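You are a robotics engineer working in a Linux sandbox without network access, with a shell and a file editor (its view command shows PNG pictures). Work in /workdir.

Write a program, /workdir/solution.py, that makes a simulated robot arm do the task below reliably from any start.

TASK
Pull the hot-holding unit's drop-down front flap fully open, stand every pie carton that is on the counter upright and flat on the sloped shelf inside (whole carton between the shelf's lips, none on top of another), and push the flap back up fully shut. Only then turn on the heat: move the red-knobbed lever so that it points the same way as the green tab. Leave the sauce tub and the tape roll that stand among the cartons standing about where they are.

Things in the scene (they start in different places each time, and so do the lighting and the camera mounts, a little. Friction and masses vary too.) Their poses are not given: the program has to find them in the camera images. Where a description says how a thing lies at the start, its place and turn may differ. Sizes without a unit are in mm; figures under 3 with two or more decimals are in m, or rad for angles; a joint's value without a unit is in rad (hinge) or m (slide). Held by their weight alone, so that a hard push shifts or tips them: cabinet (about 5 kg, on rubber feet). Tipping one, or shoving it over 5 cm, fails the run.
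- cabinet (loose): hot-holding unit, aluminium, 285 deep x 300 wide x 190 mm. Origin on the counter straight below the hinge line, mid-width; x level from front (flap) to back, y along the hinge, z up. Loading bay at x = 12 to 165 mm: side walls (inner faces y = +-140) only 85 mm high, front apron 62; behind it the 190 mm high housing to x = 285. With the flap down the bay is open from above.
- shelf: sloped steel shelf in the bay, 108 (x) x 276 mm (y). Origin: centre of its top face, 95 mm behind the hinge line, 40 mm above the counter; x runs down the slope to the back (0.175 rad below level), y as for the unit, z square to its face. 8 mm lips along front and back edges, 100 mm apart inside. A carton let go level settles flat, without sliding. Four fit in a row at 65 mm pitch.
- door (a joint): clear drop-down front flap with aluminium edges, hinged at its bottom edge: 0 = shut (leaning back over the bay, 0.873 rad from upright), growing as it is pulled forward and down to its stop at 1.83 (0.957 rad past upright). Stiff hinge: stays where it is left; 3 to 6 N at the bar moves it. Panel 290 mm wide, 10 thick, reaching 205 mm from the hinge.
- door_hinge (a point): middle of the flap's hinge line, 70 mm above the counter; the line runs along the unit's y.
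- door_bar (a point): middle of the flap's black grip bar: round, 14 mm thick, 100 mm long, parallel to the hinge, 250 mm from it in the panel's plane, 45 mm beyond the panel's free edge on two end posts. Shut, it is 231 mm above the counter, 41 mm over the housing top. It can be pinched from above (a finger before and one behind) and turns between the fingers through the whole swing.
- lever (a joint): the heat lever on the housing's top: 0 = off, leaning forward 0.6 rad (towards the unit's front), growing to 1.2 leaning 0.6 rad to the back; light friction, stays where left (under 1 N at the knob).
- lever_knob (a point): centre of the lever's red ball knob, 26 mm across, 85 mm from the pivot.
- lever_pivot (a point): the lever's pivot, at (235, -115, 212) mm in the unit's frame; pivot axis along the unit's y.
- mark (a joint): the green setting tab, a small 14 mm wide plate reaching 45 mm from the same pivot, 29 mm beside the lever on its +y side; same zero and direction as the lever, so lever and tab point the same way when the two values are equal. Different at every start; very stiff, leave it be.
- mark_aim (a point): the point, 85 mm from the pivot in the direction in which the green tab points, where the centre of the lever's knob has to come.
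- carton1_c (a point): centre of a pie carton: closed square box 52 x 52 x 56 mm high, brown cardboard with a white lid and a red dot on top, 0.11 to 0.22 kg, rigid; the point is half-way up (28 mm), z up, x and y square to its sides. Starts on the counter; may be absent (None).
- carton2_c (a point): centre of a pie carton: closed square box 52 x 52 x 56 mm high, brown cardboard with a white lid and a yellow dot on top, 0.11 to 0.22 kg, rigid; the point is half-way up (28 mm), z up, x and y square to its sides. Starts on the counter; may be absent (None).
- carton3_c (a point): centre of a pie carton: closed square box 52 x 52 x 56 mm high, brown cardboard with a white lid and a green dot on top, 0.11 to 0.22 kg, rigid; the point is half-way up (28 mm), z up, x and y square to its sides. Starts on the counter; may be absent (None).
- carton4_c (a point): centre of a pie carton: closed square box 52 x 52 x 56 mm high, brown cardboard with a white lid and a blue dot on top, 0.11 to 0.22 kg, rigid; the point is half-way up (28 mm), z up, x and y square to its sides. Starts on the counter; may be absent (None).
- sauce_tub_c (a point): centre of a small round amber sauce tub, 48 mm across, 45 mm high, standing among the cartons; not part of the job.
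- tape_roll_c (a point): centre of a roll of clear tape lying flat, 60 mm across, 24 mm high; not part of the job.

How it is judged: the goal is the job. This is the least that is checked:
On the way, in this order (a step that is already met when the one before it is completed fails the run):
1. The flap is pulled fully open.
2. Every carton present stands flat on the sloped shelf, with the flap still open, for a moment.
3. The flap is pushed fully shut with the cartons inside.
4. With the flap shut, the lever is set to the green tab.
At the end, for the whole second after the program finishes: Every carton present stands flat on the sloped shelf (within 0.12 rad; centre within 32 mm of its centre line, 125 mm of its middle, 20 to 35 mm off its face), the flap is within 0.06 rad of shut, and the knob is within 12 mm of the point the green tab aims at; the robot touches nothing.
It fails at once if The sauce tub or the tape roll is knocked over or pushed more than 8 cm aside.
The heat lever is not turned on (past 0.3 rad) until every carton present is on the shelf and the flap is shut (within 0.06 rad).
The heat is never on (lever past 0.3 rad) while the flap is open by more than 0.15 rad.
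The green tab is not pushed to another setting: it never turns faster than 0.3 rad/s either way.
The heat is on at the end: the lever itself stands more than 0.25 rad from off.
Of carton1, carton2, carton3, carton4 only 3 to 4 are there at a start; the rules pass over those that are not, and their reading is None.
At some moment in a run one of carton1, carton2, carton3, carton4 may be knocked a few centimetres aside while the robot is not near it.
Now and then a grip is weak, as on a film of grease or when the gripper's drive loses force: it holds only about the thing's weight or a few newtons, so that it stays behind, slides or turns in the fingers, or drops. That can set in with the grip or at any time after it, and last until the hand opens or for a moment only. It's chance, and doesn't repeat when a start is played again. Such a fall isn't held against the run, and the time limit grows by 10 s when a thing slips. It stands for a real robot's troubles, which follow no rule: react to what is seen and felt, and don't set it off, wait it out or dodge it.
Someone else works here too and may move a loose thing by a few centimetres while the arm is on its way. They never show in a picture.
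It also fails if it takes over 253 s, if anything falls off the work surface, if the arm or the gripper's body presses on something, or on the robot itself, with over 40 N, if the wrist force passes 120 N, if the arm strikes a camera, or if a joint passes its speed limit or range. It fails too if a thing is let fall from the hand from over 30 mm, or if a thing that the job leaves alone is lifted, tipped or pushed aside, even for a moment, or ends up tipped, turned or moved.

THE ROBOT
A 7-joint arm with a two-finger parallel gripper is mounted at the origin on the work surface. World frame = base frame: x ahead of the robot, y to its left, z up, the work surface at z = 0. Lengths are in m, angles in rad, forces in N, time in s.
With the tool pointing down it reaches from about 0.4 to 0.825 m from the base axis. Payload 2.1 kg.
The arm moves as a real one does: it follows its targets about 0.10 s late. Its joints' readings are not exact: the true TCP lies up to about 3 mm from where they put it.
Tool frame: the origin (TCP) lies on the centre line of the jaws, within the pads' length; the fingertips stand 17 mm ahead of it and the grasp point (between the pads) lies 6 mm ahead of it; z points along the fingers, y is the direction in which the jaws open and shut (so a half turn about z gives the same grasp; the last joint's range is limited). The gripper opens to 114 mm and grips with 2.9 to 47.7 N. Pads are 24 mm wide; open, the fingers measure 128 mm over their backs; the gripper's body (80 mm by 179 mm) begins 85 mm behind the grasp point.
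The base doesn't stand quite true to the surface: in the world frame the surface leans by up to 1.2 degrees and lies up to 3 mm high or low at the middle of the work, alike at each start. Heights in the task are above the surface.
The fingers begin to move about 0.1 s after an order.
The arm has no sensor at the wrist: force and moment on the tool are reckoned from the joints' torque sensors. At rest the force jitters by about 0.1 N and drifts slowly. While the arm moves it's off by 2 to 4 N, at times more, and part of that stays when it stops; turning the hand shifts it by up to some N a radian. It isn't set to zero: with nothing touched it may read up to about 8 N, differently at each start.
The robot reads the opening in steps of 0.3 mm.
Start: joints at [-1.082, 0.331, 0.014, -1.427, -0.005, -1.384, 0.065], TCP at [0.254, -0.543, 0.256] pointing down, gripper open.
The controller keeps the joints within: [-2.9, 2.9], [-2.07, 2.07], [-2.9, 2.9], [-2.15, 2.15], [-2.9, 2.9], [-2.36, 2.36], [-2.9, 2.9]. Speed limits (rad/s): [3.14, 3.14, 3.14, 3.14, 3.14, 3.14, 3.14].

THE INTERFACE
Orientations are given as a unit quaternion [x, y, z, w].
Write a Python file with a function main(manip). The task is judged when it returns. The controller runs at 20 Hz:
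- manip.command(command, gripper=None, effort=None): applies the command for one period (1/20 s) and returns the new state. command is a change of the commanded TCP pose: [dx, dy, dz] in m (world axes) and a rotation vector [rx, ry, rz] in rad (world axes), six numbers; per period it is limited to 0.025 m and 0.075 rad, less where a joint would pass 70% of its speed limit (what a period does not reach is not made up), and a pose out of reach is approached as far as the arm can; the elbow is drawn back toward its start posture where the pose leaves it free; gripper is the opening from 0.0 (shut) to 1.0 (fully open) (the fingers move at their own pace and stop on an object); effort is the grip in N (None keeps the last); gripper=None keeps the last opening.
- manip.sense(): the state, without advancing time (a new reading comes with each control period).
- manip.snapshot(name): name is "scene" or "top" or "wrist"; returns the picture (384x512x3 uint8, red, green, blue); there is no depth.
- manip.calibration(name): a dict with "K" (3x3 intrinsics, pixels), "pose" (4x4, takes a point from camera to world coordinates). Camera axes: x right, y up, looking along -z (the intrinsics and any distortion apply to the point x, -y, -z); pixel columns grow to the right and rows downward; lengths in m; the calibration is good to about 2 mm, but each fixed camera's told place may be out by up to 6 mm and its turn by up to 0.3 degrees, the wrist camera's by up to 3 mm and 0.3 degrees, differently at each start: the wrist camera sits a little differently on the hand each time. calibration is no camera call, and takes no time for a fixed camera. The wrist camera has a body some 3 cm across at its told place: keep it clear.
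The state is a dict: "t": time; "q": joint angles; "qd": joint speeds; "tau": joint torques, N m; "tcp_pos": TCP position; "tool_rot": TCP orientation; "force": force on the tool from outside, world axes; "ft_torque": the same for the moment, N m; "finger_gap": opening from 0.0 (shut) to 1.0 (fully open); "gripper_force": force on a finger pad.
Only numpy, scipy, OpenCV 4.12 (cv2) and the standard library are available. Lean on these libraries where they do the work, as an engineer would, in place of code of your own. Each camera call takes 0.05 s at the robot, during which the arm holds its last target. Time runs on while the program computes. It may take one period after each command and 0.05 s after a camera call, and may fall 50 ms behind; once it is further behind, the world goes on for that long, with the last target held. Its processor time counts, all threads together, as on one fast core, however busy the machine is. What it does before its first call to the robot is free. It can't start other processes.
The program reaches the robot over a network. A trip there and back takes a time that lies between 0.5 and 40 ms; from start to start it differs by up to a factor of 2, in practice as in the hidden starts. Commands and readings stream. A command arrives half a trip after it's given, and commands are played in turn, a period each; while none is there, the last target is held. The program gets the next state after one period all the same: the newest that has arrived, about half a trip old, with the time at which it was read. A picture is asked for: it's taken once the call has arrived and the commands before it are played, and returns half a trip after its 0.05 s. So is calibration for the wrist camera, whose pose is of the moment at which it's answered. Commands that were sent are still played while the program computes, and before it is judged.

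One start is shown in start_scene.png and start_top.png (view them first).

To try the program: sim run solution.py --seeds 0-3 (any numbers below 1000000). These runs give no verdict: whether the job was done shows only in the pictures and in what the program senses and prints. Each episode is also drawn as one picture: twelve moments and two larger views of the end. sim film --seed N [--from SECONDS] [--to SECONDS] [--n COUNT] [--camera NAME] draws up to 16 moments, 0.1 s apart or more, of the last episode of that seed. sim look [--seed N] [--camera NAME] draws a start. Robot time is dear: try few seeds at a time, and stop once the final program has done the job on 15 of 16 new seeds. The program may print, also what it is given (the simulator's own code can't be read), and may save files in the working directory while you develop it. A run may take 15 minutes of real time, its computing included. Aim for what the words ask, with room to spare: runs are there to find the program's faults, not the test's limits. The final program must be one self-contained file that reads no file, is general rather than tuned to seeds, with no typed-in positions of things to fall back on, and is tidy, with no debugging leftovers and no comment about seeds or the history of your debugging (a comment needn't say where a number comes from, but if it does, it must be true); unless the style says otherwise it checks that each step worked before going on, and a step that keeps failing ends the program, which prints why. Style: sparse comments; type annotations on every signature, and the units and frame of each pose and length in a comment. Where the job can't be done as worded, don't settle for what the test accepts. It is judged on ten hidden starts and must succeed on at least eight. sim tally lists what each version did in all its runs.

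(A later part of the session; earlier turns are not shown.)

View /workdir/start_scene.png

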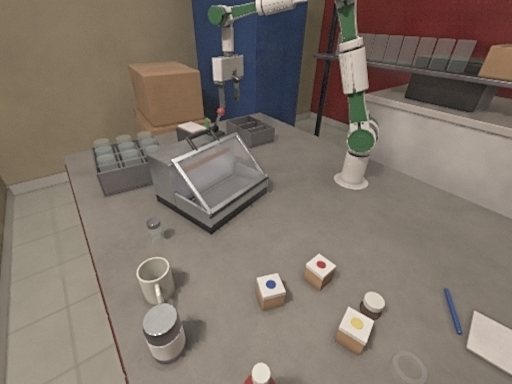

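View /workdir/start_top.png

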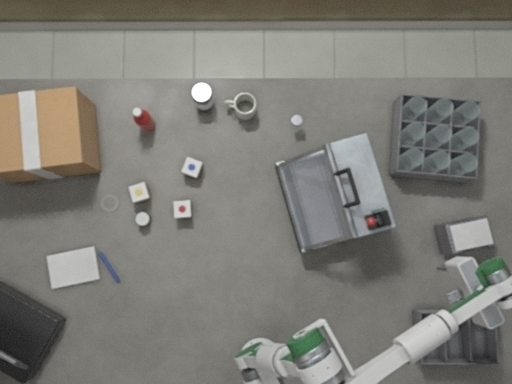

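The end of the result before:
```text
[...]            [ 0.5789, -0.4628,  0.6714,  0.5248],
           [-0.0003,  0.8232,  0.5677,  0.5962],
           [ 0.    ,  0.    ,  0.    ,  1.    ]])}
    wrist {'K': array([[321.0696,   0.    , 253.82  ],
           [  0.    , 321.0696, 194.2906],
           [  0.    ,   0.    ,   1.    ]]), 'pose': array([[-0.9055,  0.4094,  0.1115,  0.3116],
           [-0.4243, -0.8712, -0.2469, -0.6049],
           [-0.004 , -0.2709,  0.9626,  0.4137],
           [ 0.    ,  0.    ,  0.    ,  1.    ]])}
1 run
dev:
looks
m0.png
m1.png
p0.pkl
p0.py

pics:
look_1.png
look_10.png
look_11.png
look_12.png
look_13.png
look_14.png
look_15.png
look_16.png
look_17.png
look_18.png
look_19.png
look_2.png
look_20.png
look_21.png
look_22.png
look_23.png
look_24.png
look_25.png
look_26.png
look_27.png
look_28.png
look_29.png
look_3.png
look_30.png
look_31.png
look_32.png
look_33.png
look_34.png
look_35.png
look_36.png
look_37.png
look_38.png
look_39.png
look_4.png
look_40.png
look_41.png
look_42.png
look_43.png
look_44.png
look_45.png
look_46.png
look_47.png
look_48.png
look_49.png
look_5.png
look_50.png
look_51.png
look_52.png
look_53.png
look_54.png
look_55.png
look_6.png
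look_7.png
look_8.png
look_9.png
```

```bash
cd /workdir; cat > dev/u.py <<'E'
import numpy as np, cv2, pickle
from scipy.spatial.transform import Rotation as Rot
np.set_printoptions(precision=4,suppress=True,linewidth=160)
def back(c,uv,z):
    K,T=c['K'],c['pose']
    d=T[:3,:3]@np.array([(uv[0]-K[0,2])/K[0,0],-(uv[1]-K[1,2])/K[1,1],-1])
    return T[:3,3]+d*(z-T[2,3])/d[2]
def proj(c,P):
    K,T=c['K'],c['pose']
    q=(np.asarray(P)-T[:3,3])@T[:3,:3]
    return np.stack([K[0,2]+K[0,0]*q[...,0]/-q[...,2],K[1,2]-K[1,1]*q[...,1]/-q[...,2]],-1)
def save(n,im,s=1):
    cv2.imwrite(n,cv2.resize(im[...,::-1],None,fx=s,fy=s,interpolation=cv2.INTER_CUBIC))
E
cd dev; python3 -c "
from u import *
d=pickle.load(open('p0.pkl','rb'))
im,c=d['top']; save('a.png',im[60:300,90:430],4)
print(back(c,(370,213),.282),back(c,(349,180),.231),back(c,(180,181),.056),back(c,(133,233),.056),back(c,(153,120),.05), back(c,(275,155),.07),back(c,(300,245),.07))
s=d['s'];T=np.eye(4);T[:3,:3]=Rot.from_quat(s['tool_rot']).as_matrix();T[:3,3]=s['tcp_pos'];print(np.linalg.inv(T)@d['wrist'][1]['pose'])
save('b.png',d['scene'][0][:260,120:420],4)
"
```

View /workdir/dev/a.png

View /workdir/dev/b.png

```text
[ 0.463  -0.3035  0.282 ] [ 0.5642 -0.2581  0.231 ] [0.5894 0.2564 0.056 ] [0.422  0.4042 0.056 ] [0.7945 0.3486 0.05  ] [ 0.6714 -0.0525  0.07  ] [ 0.3799 -0.1285  0.07  ]
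[[-0.0011  0.9629  0.2697  0.0804]
 [ 1.      0.0014 -0.001  -0.0242]
 [-0.0013  0.2697 -0.9629 -0.1604]
 [ 0.      0.      0.      1.    ]]
```

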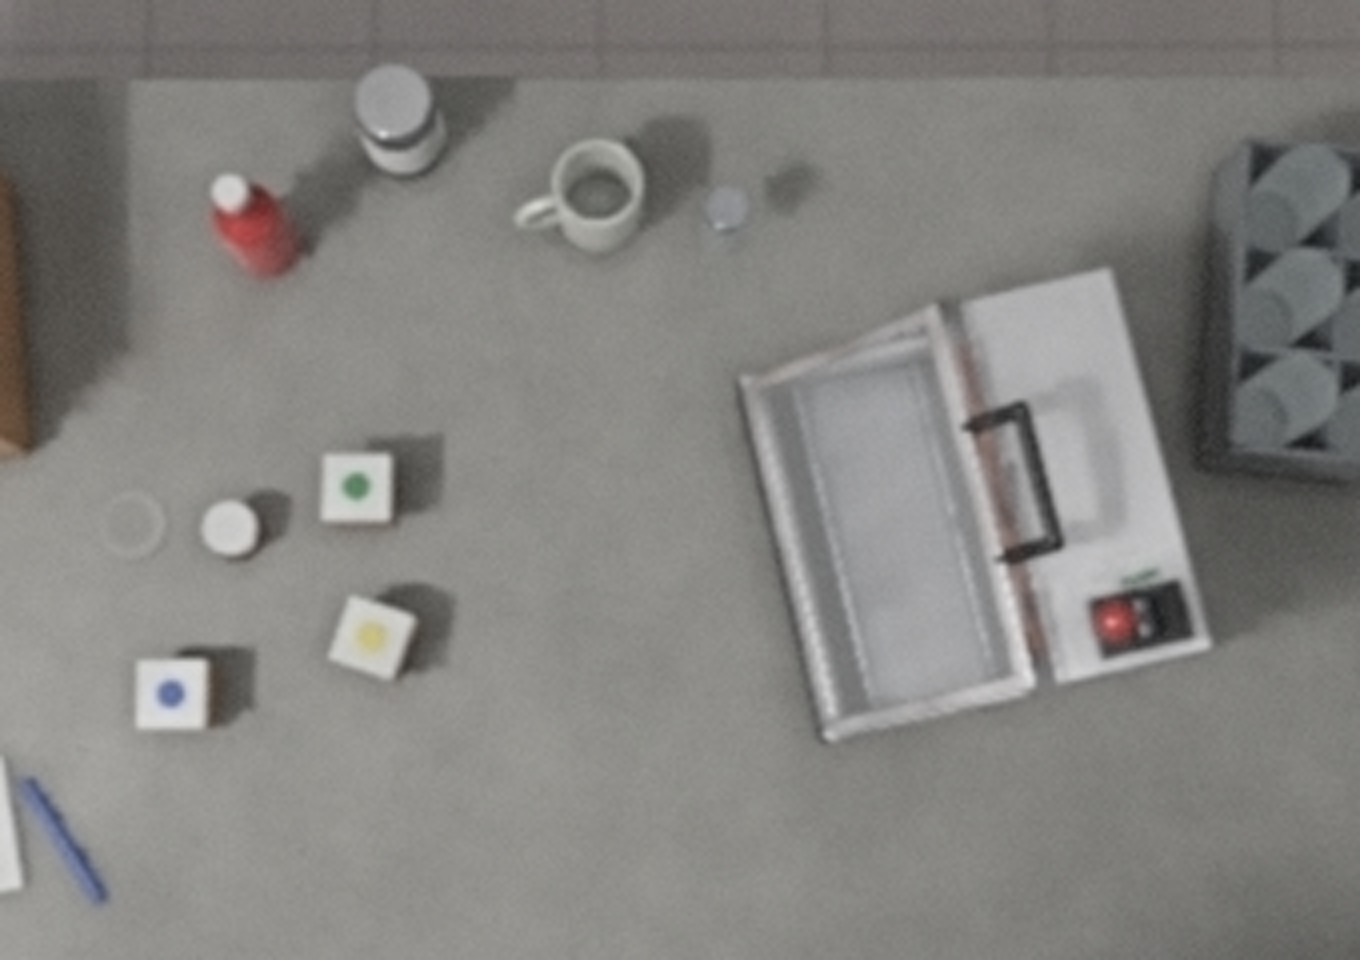

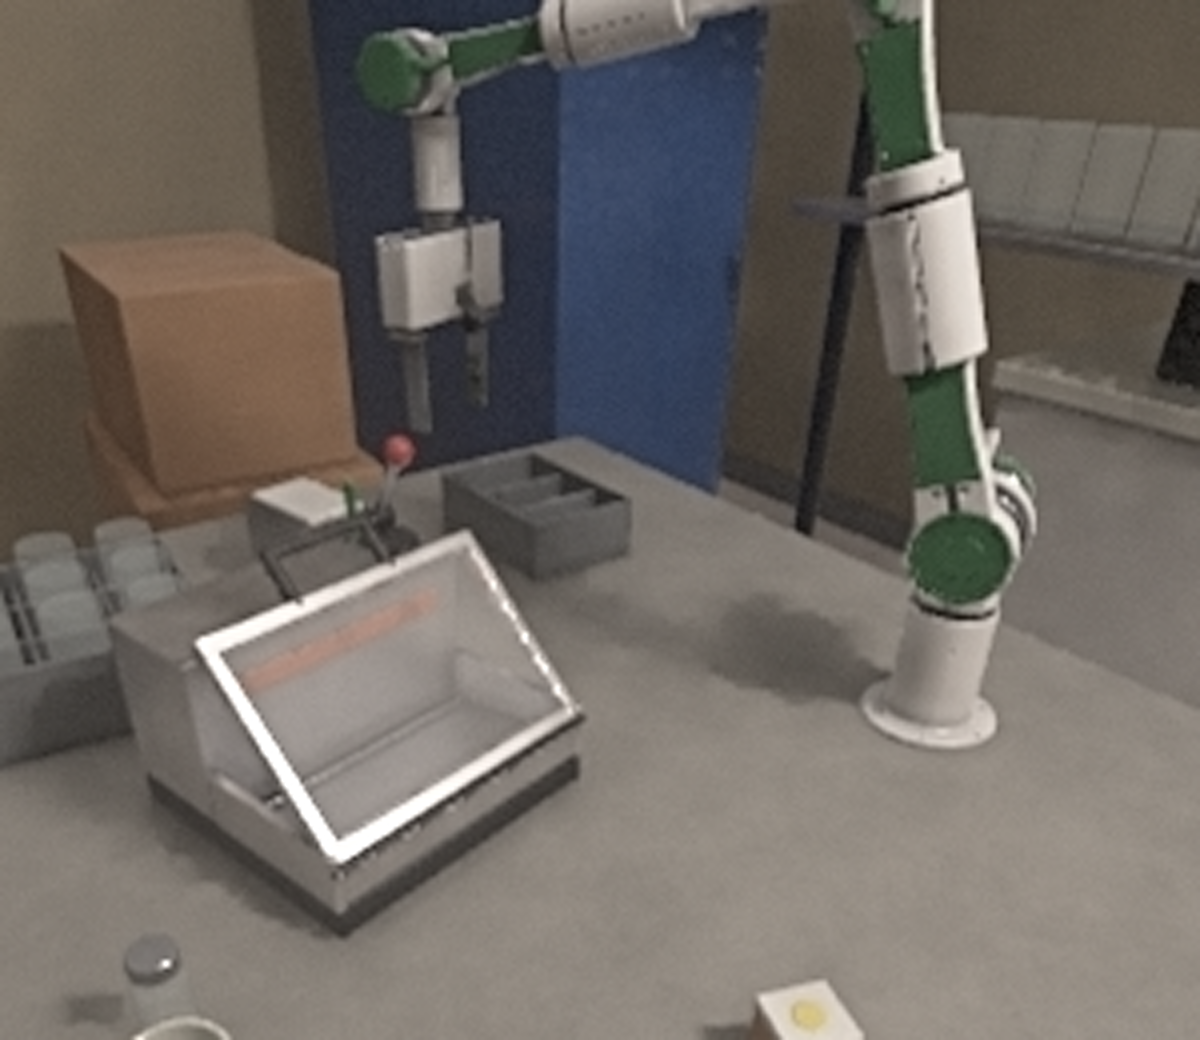

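```bash
cd /workdir; cat > dev/p1.py <<'E'
import numpy as np, cv2, pickle
from scipy.spatial.transform import Rotation as Rot
np.set_printoptions(precision=4,suppress=True,linewidth=170)
def down(yaw,tilt=0): return Rot.from_euler('z',yaw)*Rot.from_euler('x',np.pi)*Rot.from_euler('y',tilt)
def main(m):
    s=m.sense(); st={'p':s['tcp_pos'].copy(),'R':Rot.from_quat(s['tool_rot'])}
    L=[];log=[]
    def go(p,R,g=None,v=.25):
        p0,R0=st['p'],st['R']; rv=(R*R0.inv()).as_rotvec()
        n=int(max(np.linalg.norm(p-p0)/v,np.linalg.norm(rv)/.8,.3)*1.5*20)
        for i in range(1,n+1):
            u=i/n;u=u*u*(3-2*u)
            pp=p0+u*(p-p0);RR=Rot.from_rotvec(u*rv)*R0
            log.append(m.command(np.r_[pp-st['p'],(RR*st['R'].inv()).as_rotvec()],g)); st['p'],st['R']=pp,RR
        for i in range(12): s=m.command(np.zeros(6));log.append(s)
        print(round(s['t'],1),'err',(s['tcp_pos']-p)*1e3,(Rot.from_quat(s['tool_rot'])*R.inv()).as_rotvec(),s['q'],s['force'])
    def shot(names=('wrist',)):
        for n in names:
            L.append((n,m.snapshot(n),m.calibration(n),m.sense()))
    shot(('top','scene','wrist'))
    O=np.array([.526,-.09,0]);a=np.radians(-75.4);C=Rot.from_euler('z',a)
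    cab=lambda x,y,z:O+C.apply([x,y,z])
    go(st['p']+[0,0,.15],st['R'])
    go(cab(.19,0,.42),down(a+np.pi/2));shot()
    go(cab(.19,0,.33),down(a+np.pi/2),.5);shot()
    go(cab(.235,-.115,.36),down(a+np.pi/2),1);shot()
    go(cab(.235,-.04,.33),down(a+np.pi/2,-.45),1);shot()
    go(cab(.19,0,.40),down(a),1);shot()
    go(cab(.19,0,.40),down(a+np.pi/2),1)
    go(cab(.19,0,.40),down(a+np.pi),1);shot()
    go(cab(.095,0,.40),down(a+np.pi),0);shot()
    go(cab(.095,0,.30),down(a+np.pi),.5);shot()
    go(np.array([.55,.3,.32]),down(a+np.pi),1);shot(('wrist','top','scene'))
    go(np.array([.55,.3,.32]),down(.3),1);shot()
    go(np.array([.55,.3,.32]),down(-1.2),1);shot()
    go(np.array([.589,.256,.14]),down(0),1);shot(('wrist','scene'))
    go(np.array([.589,.256,.10]),down(0),.7);shot()
    pickle.dump((L,log),open('dev/p1.pkl','wb'))
E
sim run dev/p1.py --seeds 0; cd dev; python3 -c "
from u import *
L,log=pickle.load(open('p1.pkl','rb'))
W=[l for l in L if l[0]=='wrist']
for n,im,c,s in W:
    T=np.eye(4);T[:3,:3]=Rot.from_quat(s['tool_rot']).as_matrix();T[:3,3]=s['tcp_pos'];X=np.linalg.inv(T)@c['pose'];print(X[:3,3],Rot.from_matrix(X[:3,:3]).as_rotvec())
ims=[w[1] for w in W[1:13]]
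save('a.png',np.vstack([np.hstack(ims[r*3:r*3+3]) for r in range(4)]))
"
```

View /workdir/dev/a.png

```text
seed 0: ran (37.93 s)
  peaks (forces smoothed over 0.04 s; joint_speed as a share of its limit): {'wrist_N': 1.85, 'joint_speed': 0.27}
  printed:
    1.6 err [-1.8216 -1.4641  2.1103] [-0.0032  0.0041 -0.0015] [-1.1058  0.3179  0.0506 -1.1091 -0.0158 -1.7149  0.073 ] [ 2.4713  2.8289 -3.4896]
    4.8 err [-2.2175 -1.9607  2.2205] [-0.0047 -0.0021 -0.0023] [-0.5622  0.3774  0.2833 -0.9895 -0.1095 -1.7837 -0.574 ] [-9.5156 -3.8434 -3.4122]
    6.0 err [-2.0714 -1.3955  2.2502] [-0.0048 -0.0024 -0.0015] [-0.5137  0.3644  0.1847 -1.2072 -0.0692 -1.5718 -0.5946] [-7.7876 -4.5215 -3.8043]
    7.4 err [-3.2791 -3.1781  2.6909] [-0.0065 -0.0037 -0.0052] [-0.6295  0.2697  0.0747 -1.2674 -0.0235 -1.5987 -0.8079] [-8.0839 -3.8474 -4.2751]
    8.8 err [-2.2717 -2.0681  2.4109] [-0.0053 -0.0028 -0.0009] [-0.4027  0.6383  0.0926 -0.8845 -0.325  -1.9859 -0.6472] [-7.9293 -3.1142 -0.7636]
    12.5 err [-1.8255 -1.4769  2.2227] [-0.0026  0.0048 -0.0016] [-0.359   0.4194 -0.0497 -0.9818  0.0162 -1.7442  0.9159] [ 3.4516  1.9287 -4.8877]
    16.0 err [-2.6355 -1.136   2.9422] [-0.0053 -0.003  -0.0011] [-0.4902  0.379   0.1638 -1.0291 -0.0653 -1.7331 -0.6024] [-8.6864 -2.638  -4.4829]
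    19.5 err [-2.7351 -1.0958  1.8383] [ 0.0027 -0.0033 -0.0013] [-0.5288  0.3744  0.2181 -1.0377 -0.0766 -1.7348 -2.1624] [ -2.2648 -15.7519  -4.6155]
    20.7 err [-2.6913 -1.3716  2.6522] [ 0.0023 -0.0051 -0.0033] [-0.385   0.2458  0.1663 -1.2077 -0.0371 -1.6868 -2.0504] [ -2.3141 -14.8157  -4.0368]
    22.0 err [-2.1581 -1.3909  1.8685] [ 0.0028 -0.004  -0.0015] [-0.3353  0.2554  0.0951 -1.4197 -0.0205 -1.4645 -2.0653] [ -3.2693 -12.916   -3.5965]
    25.5 err [-1.6235 -2.6563  2.2167] [ 0.0017 -0.0042 -0.0036] [ 0.4134  0.3379  0.2032 -1.2658 -0.068  -1.5399 -1.2148] [ -2.7627 -15.4651  -3.3688]
    29.1 err [-0.8173 -0.8269  1.9817] [-0.0043 -0.0033 -0.0016] [ 0.5774  0.376  -0.0246 -1.2196  0.0036 -1.5455  0.256 ] [-7.9294 -2.5399 -3.801 ]
    32.5 err [-0.7885 -0.7612  1.5964] [-0.0035  0.0046 -0.0015] [ 0.6182  0.3924 -0.0901 -1.2023  0.0338 -1.554   1.7357] [ 1.2581  1.5838 -3.5981]
    35.4 err [-2.6127 -2.0562  1.3822] [-0.0061  0.0004 -0.0012] [ 0.4126  0.4704  0.0797 -1.4886 -0.0445 -1.1873  0.5016] [-7.1157 -2.15   -3.6927]
    36.6 err [-2.2473 -1.7176  1.9865] [-0.0056 -0.0006 -0.0015] [ 0.4289  0.5081  0.057  -1.527  -0.0368 -1.1095  0.4967] [-6.7749 -0.7104 -1.5307]
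seed 0 drawn, picture: /workdir/pics/film_2_0.png
1 run
[ 0.0804 -0.0244 -0.1603] [2.0738 2.0758 0.2839]
[ 0.0804 -0.0244 -0.1603] [2.0738 2.0758 0.2839]
[ 0.0804 -0.0244 -0.1603] [2.0738 2.0758 0.2839]
[ 0.0804 -0.0244 -0.1603] [2.0738 2.0758 0.2839]
[ 0.0804 -0.0244 -0.1603] [2.0738 2.0758 0.2839]
[ 0.0804 -0.0244 -0.1603] [2.0738 2.0758 0.2839]
[ 0.0804 -0.0244 -0.1603] [2.0738 2.0758 0.2839]
[ 0.0804 -0.0244 -0.1603] [2.0738 2.0758 0.2839]
[ 0.0804 -0.0244 -0.1603] [2.0738 2.0758 0.284 ]
[ 0.0804 -0.0244 -0.1603] [2.0738 2.0758 0.2839]
[ 0.0804 -0.0244 -0.1603] [2.0738 2.0758 0.2839]
[ 0.0804 -0.0244 -0.1603] [2.0738 2.0758 0.2839]
[ 0.0804 -0.0244 -0.1603] [2.0738 2.0758 0.2839]
[ 0.0804 -0.0244 -0.1603] [2.0738 2.0758 0.2839]
```

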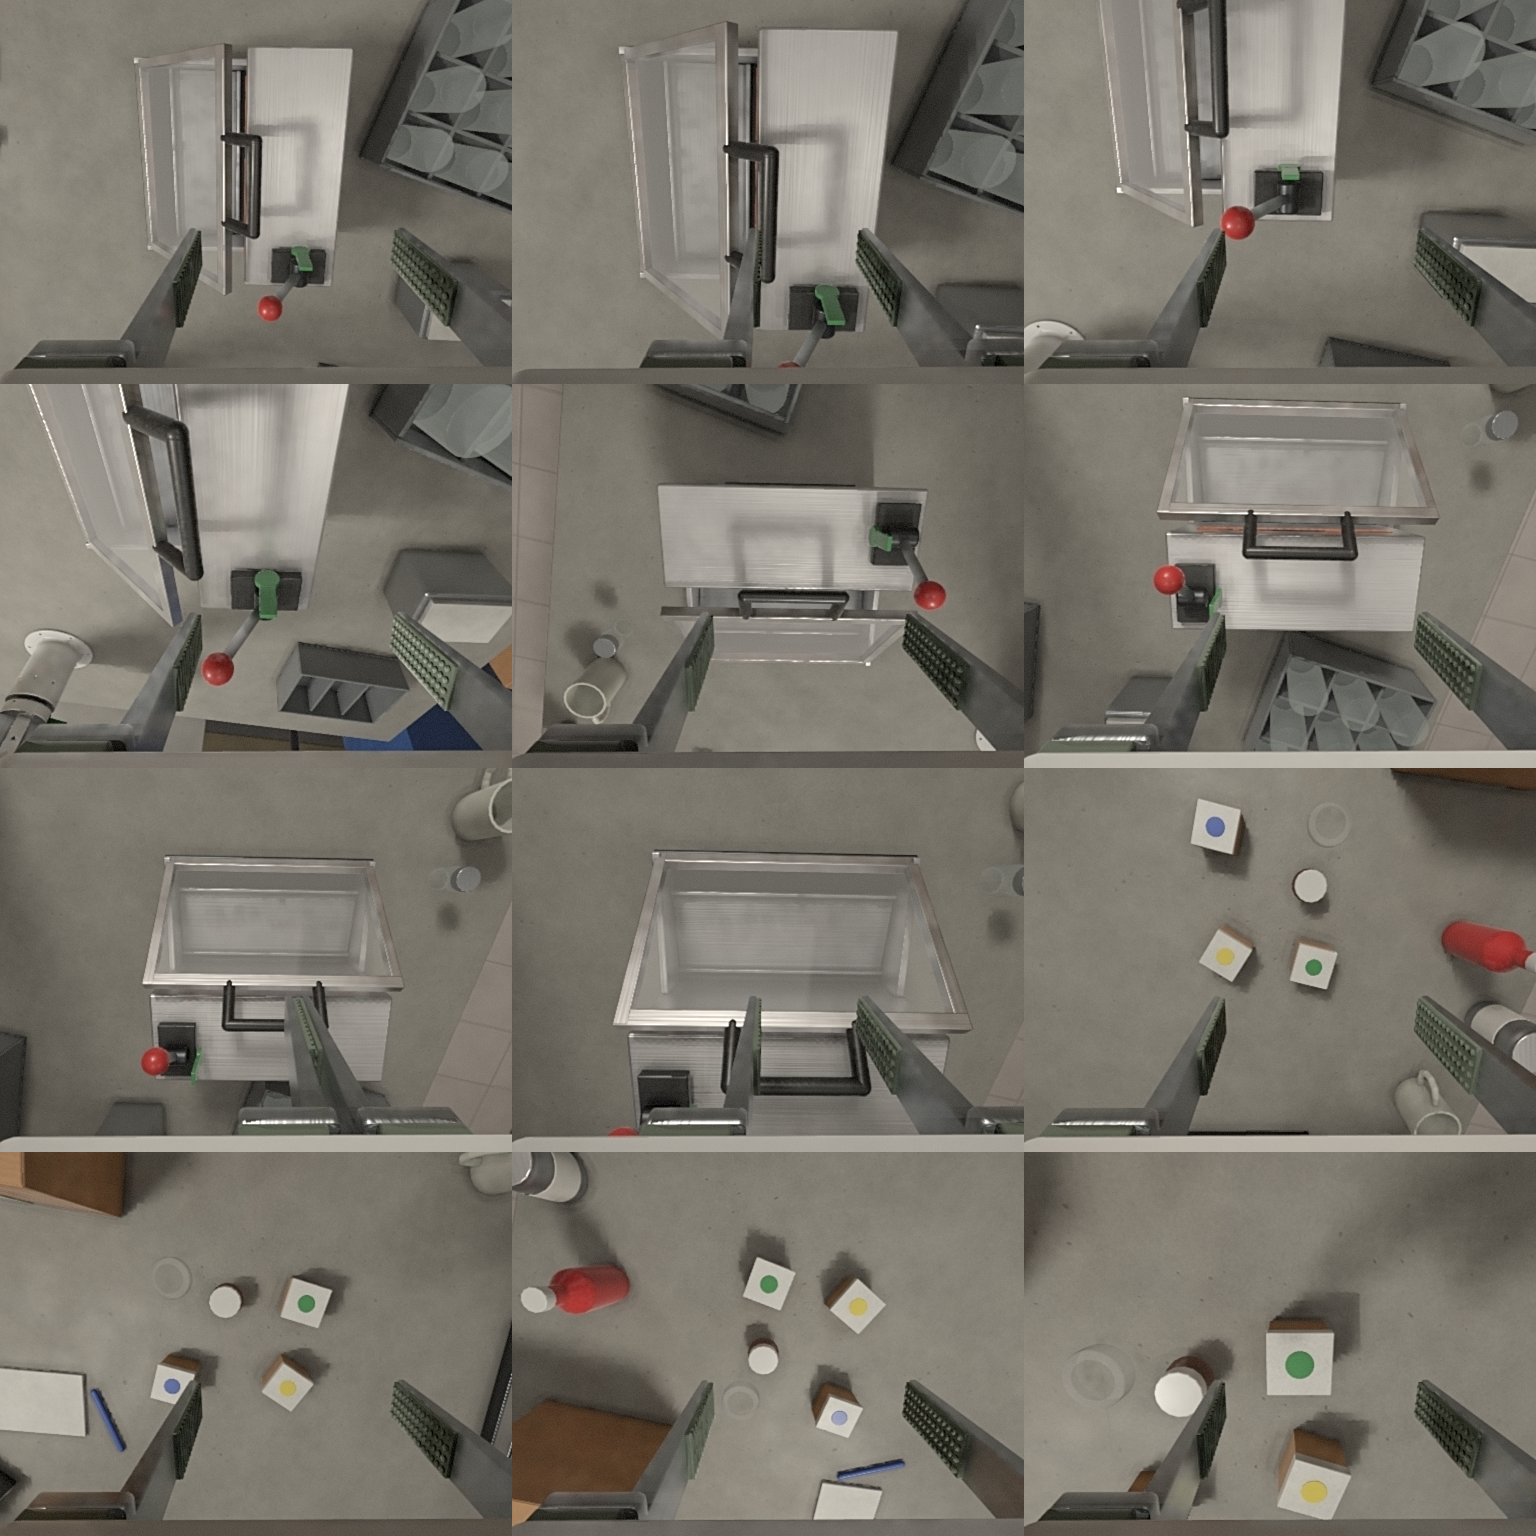

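```bash
cd /workdir/dev; python3 -c "
from u import *
L,log=pickle.load(open('p1.pkl','rb'))
W=[l for l in L if l[0]=='wrist']
save('a.png',W[4][1][:,60:420],3.5)
save('b.png',W[8][1][40:,60:500],3)
save('c.png',W[6][1][:300,100:470],3.5)
from scipy.optimize import least_squares
def blobs(im,fn):
    n,l,st,c=cv2.connectedComponentsWithStats(fn(im.astype(float)).astype('u1'));i=1+np.argmax(st[1:,4]);return c[i],st[i,4]
red=lambda f:(f[...,0]>1.6*f[...,1]+10)&(f[...,0]>1.6*f[...,2])
obs=[(W[i][2],*blobs(W[i][1],red)) for i in (1,3,4,5,6,7)]
r=least_squares(lambda p:np.concatenate([proj(c,p)-u for c,u,a in obs]),[.46,-.3,.28]);print(r.x,r.fun.reshape(-1,2),[a for _,_,a in obs])
gr=lambda f:(f[...,1]>1.4*f[...,0]+10)&(f[...,1]>1.3*f[...,2])
obs=[(W[i][2],*blobs(W[i][1],gr)) for i in (9,10,11,12,13)]
r=least_squares(lambda p:np.concatenate([proj(c,p)-u for c,u,a in obs]),[.58,.25,.05]);print(r.x,r.fun.reshape(-1,2),[a for _,_,a in obs])
"
```

View /workdir/dev/a.png

View /workdir/dev/b.png

```text
[ 0.4558 -0.2978  0.3002] [[-0.0462 -0.8224]
 [-0.0515 -2.6163]
 [-0.6961  0.5453]
 [ 0.268  -1.0871]
 [-0.9194 -0.5063]
 [-2.152   0.6502]] [np.int32(448), np.int32(792), np.int32(715), np.int32(635), np.int32(651), np.int32(571)]
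[0.5841 0.2608 0.0598] [[-0.2749  0.0429]
 [ 0.6541 -0.584 ]
 [ 0.4411 -1.5987]
 [-0.4556 -0.1248]
 [-0.7735  0.4774]] [np.int32(126), np.int32(133), np.int32(139), np.int32(435), np.int32(637)]
```

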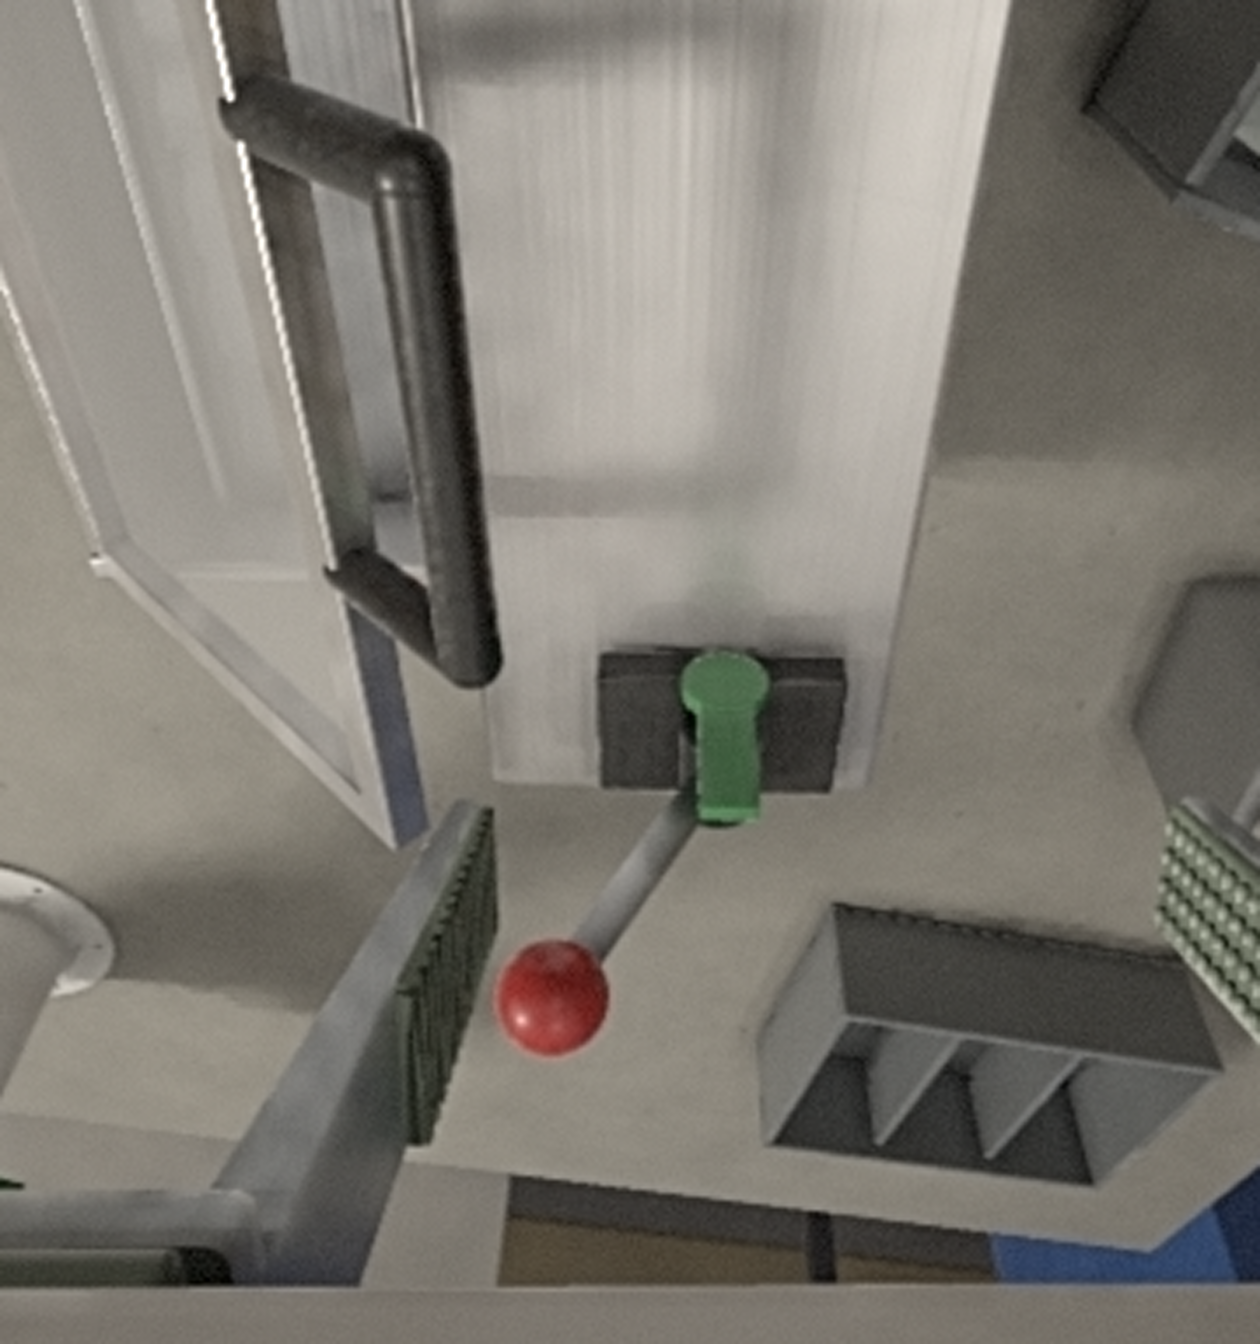

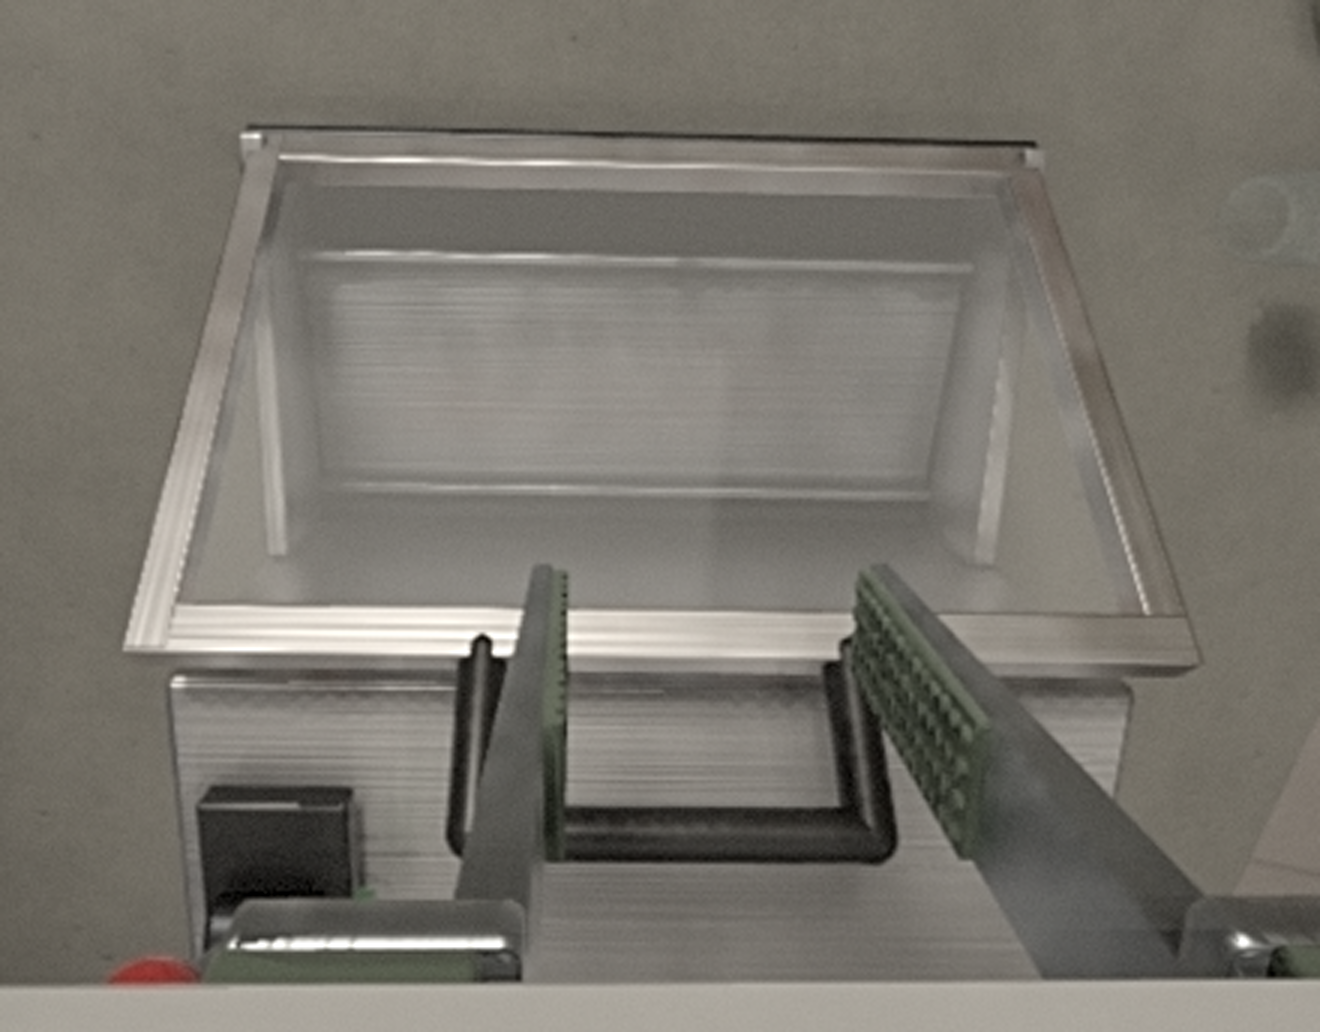

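```bash
cd /workdir/dev; cat > ba.py <<'E'
from u import *
from scipy.optimize import least_squares
from scipy.ndimage import map_coordinates
L,log=pickle.load(open('p1.pkl','rb'))
W=[l for l in L if l[0]=='wrist'][1:9]
def TT(v):
    T=np.eye(4);T[:3,:3]=Rot.from_rotvec(v[3:6]).as_matrix();T[:3,3]=v[:3];return T
def ap(T,P): return P@T[:3,:3].T+T[:3,3]
def flap(a,r,y,t=0):
    b=.873-a; return np.array([r*np.sin(b)-t*np.cos(b),y,.07+r*np.cos(b)+t*np.sin(b)])
def segs(a):
    S=[]
    H=[(.165,-.15,.19),(.285,-.15,.19),(.285,.15,.19),(.165,.15,.19)]
    S+=[(H[i],H[(i+1)%4],0) for i in range(3)]
    for y in(-.145,.145): S.append((flap(a,.01,y,.005),flap(a,.205,y,.005),0))
    for s in(-1,1):
        S.append((flap(a,.25,-.045),flap(a,.25,.045),s*.007))
        for y in(-.05,.05): S.append((flap(a,.215,y),flap(a,.245,y),s*.006))
    return S
def pts(x,c):
    T=TT(x[:6]); cp=c['pose']@TT(x[6:12]);out=[];out2=[]
    for a,b,r in segs(x[12]):
        a,b=ap(T,np.array([a,b],float));u=np.linspace(.05,.95,14)[:,None];P=a+u*(b-a)
        n=np.cross(b-a,P-cp[:3,3]);n/=np.linalg.norm(n,axis=1)[:,None]
        out.append(P+r*n);out2.append(P+r*n+(b-a)*.01)
    kn=ap(T,np.array([.235-.085*np.sin(.6-x[14]),-.115,.212+.085*np.cos(.6-x[14])]));d=kn-cp[:3,3];d/=np.linalg.norm(d);e=np.cross(d,[1,0,0]);e/=np.linalg.norm(e);f=np.cross(d,e)
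    th=np.linspace(0,2*np.pi,24,endpoint=False)[:,None]
    out.append(kn+.013*(np.cos(th)*e+np.sin(th)*f));out2.append(kn+.013*(np.cos(th+.01)*e+np.sin(th+.01)*f))
    def pr(P):
        uv=proj({'K':c['K'],'pose':cp},P);n=(uv-c['K'][:2,2])/c['K'][0,0]
        return c['K'][:2,2]+c['K'][0,0]*n*(1+x[13]*(n**2).sum(1,keepdims=True))
    return pr(np.vstack(out)),pr(np.vstack(out2))
if __name__=='__main__':
  x=np.zeros(15);x[:6]=[.520,-.087,.012,0,0,np.radians(-76)]
  for R in (12,8,6,4,3,3):
    obs=[]
    for n,im,c,s in W:
        g=cv2.GaussianBlur(im.astype('f4'),(0,0),.7)
        u,u2=pts(x,c);t=u2-u;N=np.c_[-t[:,1],t[:,0]]/np.linalg.norm(t,axis=1)[:,None]
        o=np.arange(-R,R+.01,.25);Q=u[:,None]+o[None,:,None]*N[:,None]
        f=lambda Q:cv2.remap(g,Q[...,0].astype('f4'),Q[...,1].astype('f4'),cv2.INTER_LINEAR)
        G=np.linalg.norm(f(Q+.5*N[:,None])-f(Q-.5*N[:,None]),axis=2);i=G.argmax(1)
        ok=(G.max(1)>8)&(u>5).all(1)&(u[:,0]<505)&(u[:,1]<335)&(i>0)&(i<len(o)-1)
        obs.append((c,ok,Q[np.arange(len(i)),i],N))
    def res(x):
        return np.concatenate([((pts(x,c)[0]-q)*N).sum(1)[ok] for c,ok,q,N in obs]+[x[6:9]/.002,x[9:12]/.003])
    r=least_squares(res,x,loss='cauchy',f_scale=max(.7,R/6),x_scale=.01);x=r.x;print(x,np.median(abs(r.fun)))
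  ims=[]
  for n,im,c,s in W:
    im=cv2.resize(im,None,fx=2,fy=2)
    for p in pts(x,c)[0]: cv2.circle(im,tuple(np.round(p*2+.5).astype(int)),1,(0,255,255),-1)
    ims.append(im)
  save('a.png',np.vstack([np.hstack([ims[0],ims[3]]),np.hstack([ims[5],ims[7]])]))
  np.save('x.npy',x)
E
python3 ba.py
```

View /workdir/dev/a.png

```text
[ 0.5186 -0.0799 -0.0011 -0.009   0.0123 -1.3451 -0.0023  0.0038 -0.0141  0.002  -0.002  -0.0137  0.01   -0.0943  0.1127] 3.052467521879243
[ 0.519  -0.0812 -0.0034 -0.0125  0.007  -1.3457 -0.0017  0.0047 -0.0106  0.0012 -0.0007 -0.0127  0.0115 -0.0417  0.116 ] 2.16549285561437
[ 0.519  -0.0811 -0.0039 -0.0089  0.0082 -1.3437 -0.0005  0.0053 -0.0088 -0.0001  0.0016 -0.0088  0.0136 -0.0094  0.1162] 1.5685637160582364
[ 0.5192 -0.0809 -0.0044 -0.0068  0.0081 -1.3433 -0.0007  0.0056 -0.009  -0.0003  0.0013 -0.0099  0.0152 -0.0059  0.1127] 1.0102176966316176
[ 0.519  -0.0816 -0.0028 -0.011   0.008  -1.3444 -0.0001  0.0048 -0.0064  0.0005  0.0024 -0.0093  0.0143  0.0053  0.1161] 0.7808703421324715
[ 0.519  -0.0818  0.0001 -0.011   0.0074 -1.3439  0.0001  0.0039 -0.0027  0.001   0.0025 -0.0081  0.0152  0.0161  0.1161] 0.7721378742189424
```

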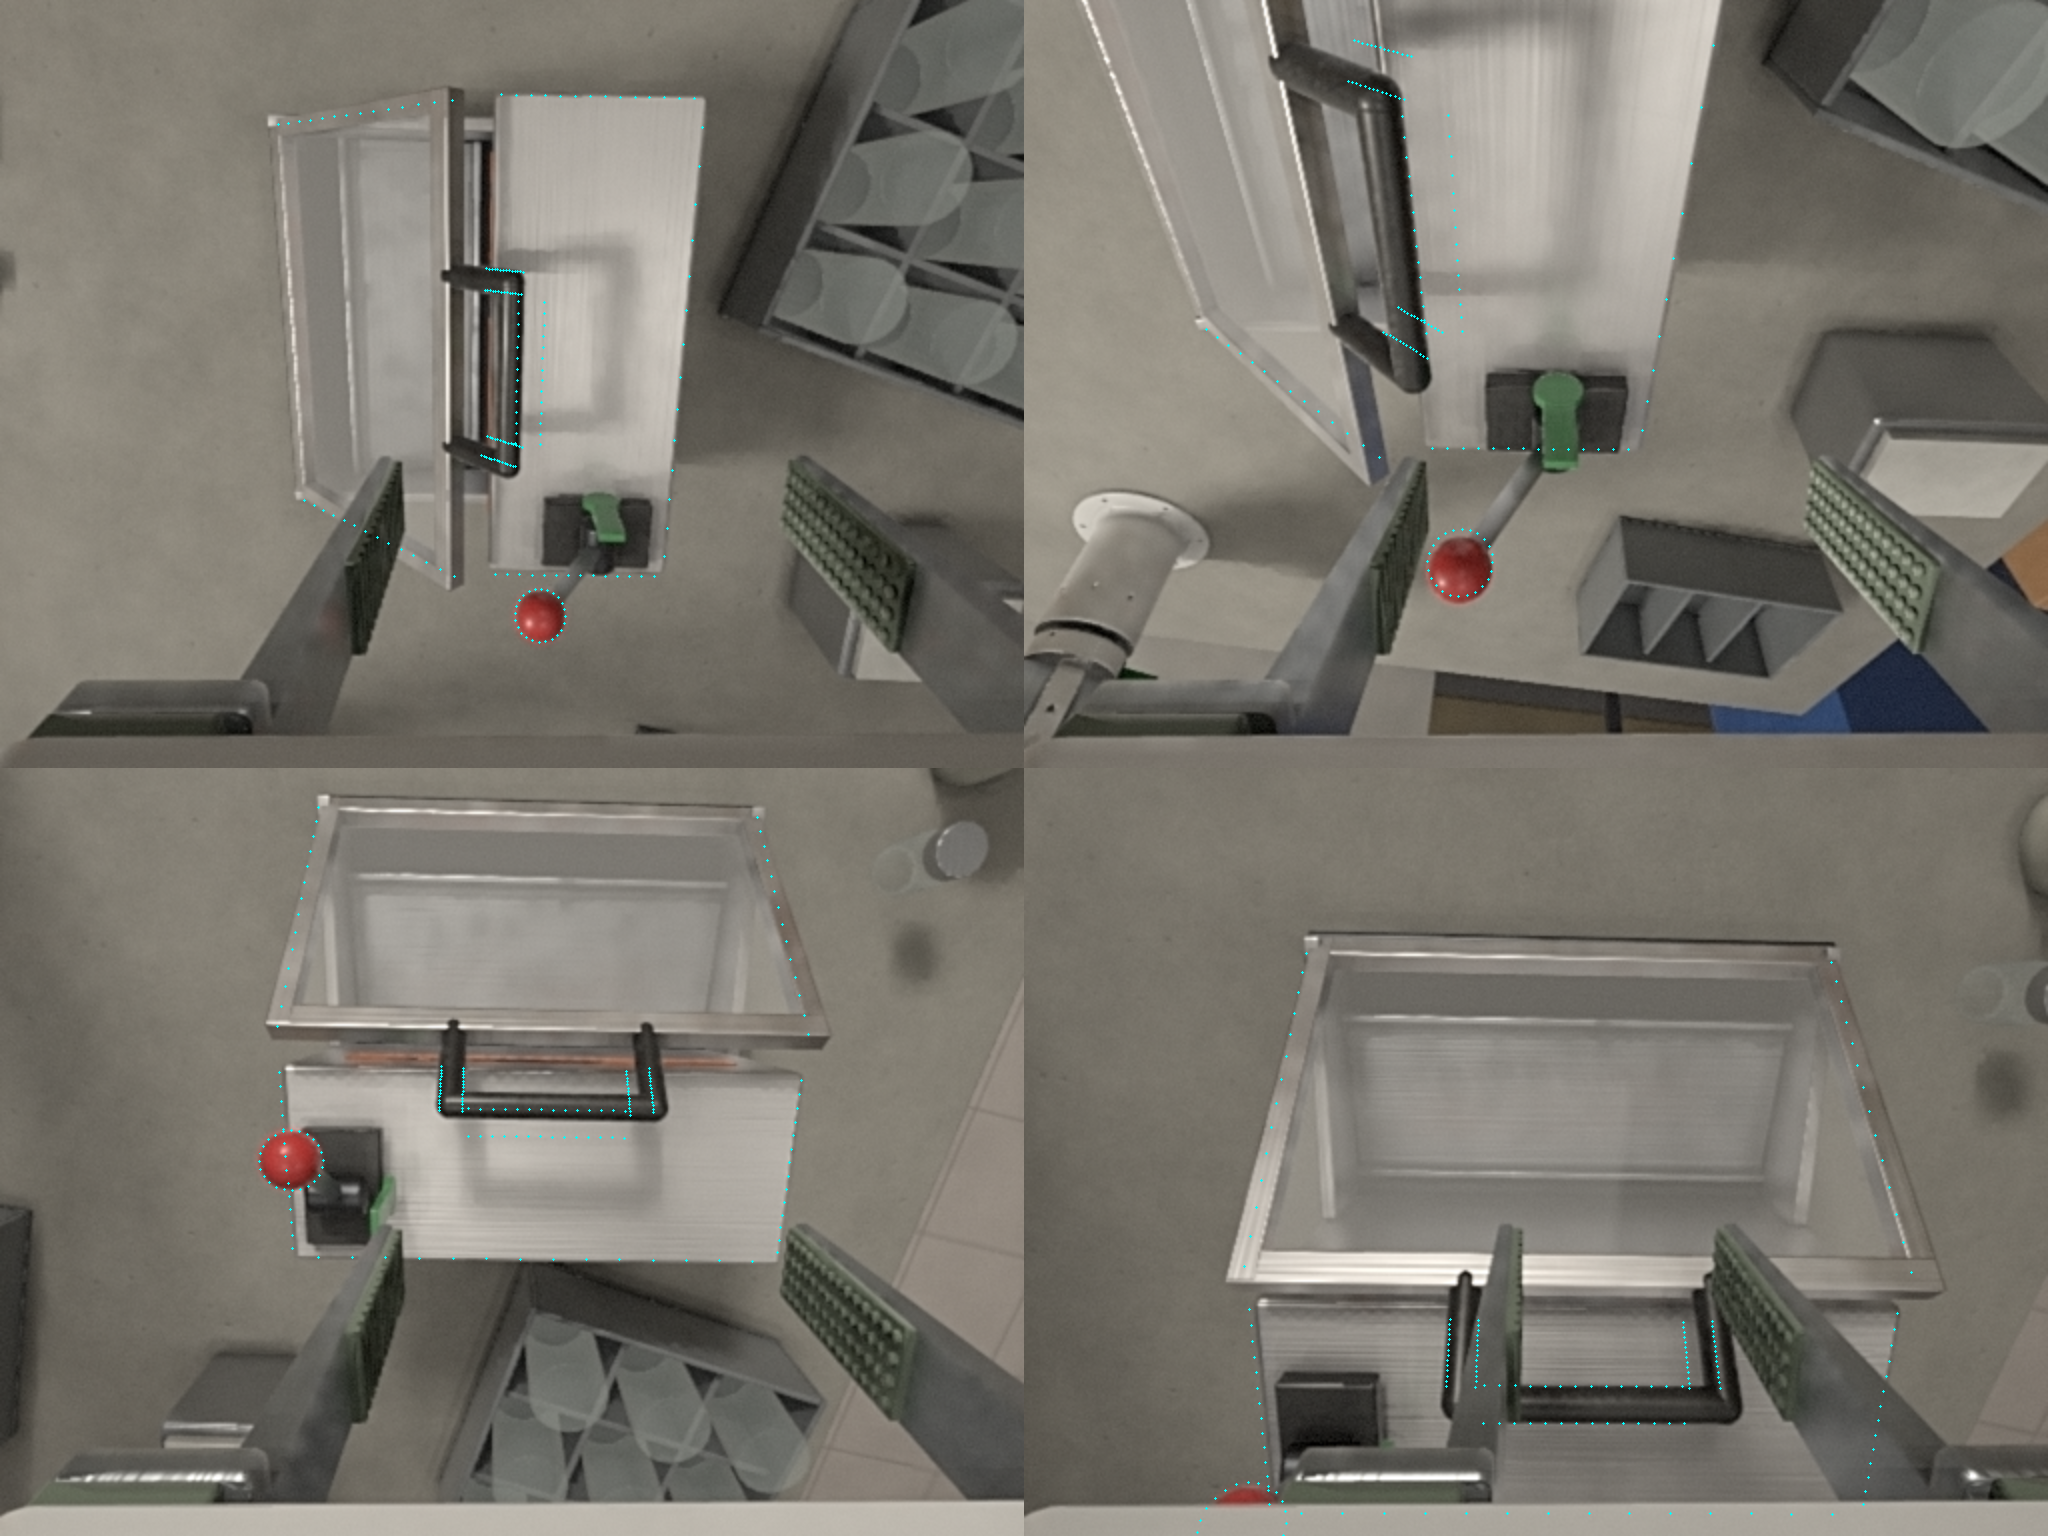

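```bash
cd /workdir/dev; cat > t.py <<'E'
from ba import *
A=np.array([(497,95),(705,98),(662,572),(489,565),(515,283),(508,465),(539,615)])/2-.25
B=np.array([(802,1074),(778,1262),(298,1257),(286,1067),(656,1107),(450,1105),(290,1161)]);B=(B-[0,768])/2-.25
for a,b in zip(A,B):
    r=least_squares(lambda p:np.r_[proj(W[0][2],p)-a,proj(W[5][2],p)-b],[.5,-.2,.2]);print(r.x,r.fun)
def f(x):
    P=np.array([(.165,.15,.19),(.285,.15,.19),(.285,-.15,.19),(.165,-.15,.19),flap(x[6],.25,.05),flap(x[6],.25,-.05),[.235-.085*np.sin(.6-x[7]),-.115,.212+.085*np.cos(.6-x[7])]])
    P=ap(TT(x),P);return np.r_[(proj(W[0][2],P)-A).ravel(),(proj(W[5][2],P)-B).ravel()]
r=least_squares(f,[.52,-.08,0,0,0,-1.34,0,0]);print(r.x,r.fun)
E
python3 t.py
```

```text
[ 0.7001 -0.2123  0.2053] [-0.3597 -0.1669 -0.1896  0.3492]
[ 0.726  -0.3213  0.2092] [-0.042  -0.025  -0.0264  0.0476]
[ 0.4477 -0.388   0.2109] [ 0.1769  0.1433  0.1043 -0.183 ]
[ 0.4215 -0.2788  0.2057] [ 0.8287  0.5412  0.408  -0.7298]
[ 0.6109 -0.2439  0.2617] [-1.1562 -0.6211 -0.6004  1.0923]
[ 0.516  -0.266   0.2621] [ 0.11    0.0675  0.0556 -0.1   ]
[ 0.4582 -0.2969  0.3038] [ 0.3705  0.27    0.1912 -0.3386]
[ 0.5198 -0.0832  0.0067  0.003   0.0123 -1.337   0.0961  0.0911] [-0.5676 -3.772   2.8014 -2.8058  2.0034 -0.9675  0.5369  1.914  -0.8347 -1.3921  0.822  -0.6588  2.442  -3.429   0.2913 -1.321  -1.7357  0.1401 -2.1044
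 -0.5487 -3.8991 -2.45   -2.8183 -0.2248 -1.9809 -0.94    0.1816 -1.0225]
```

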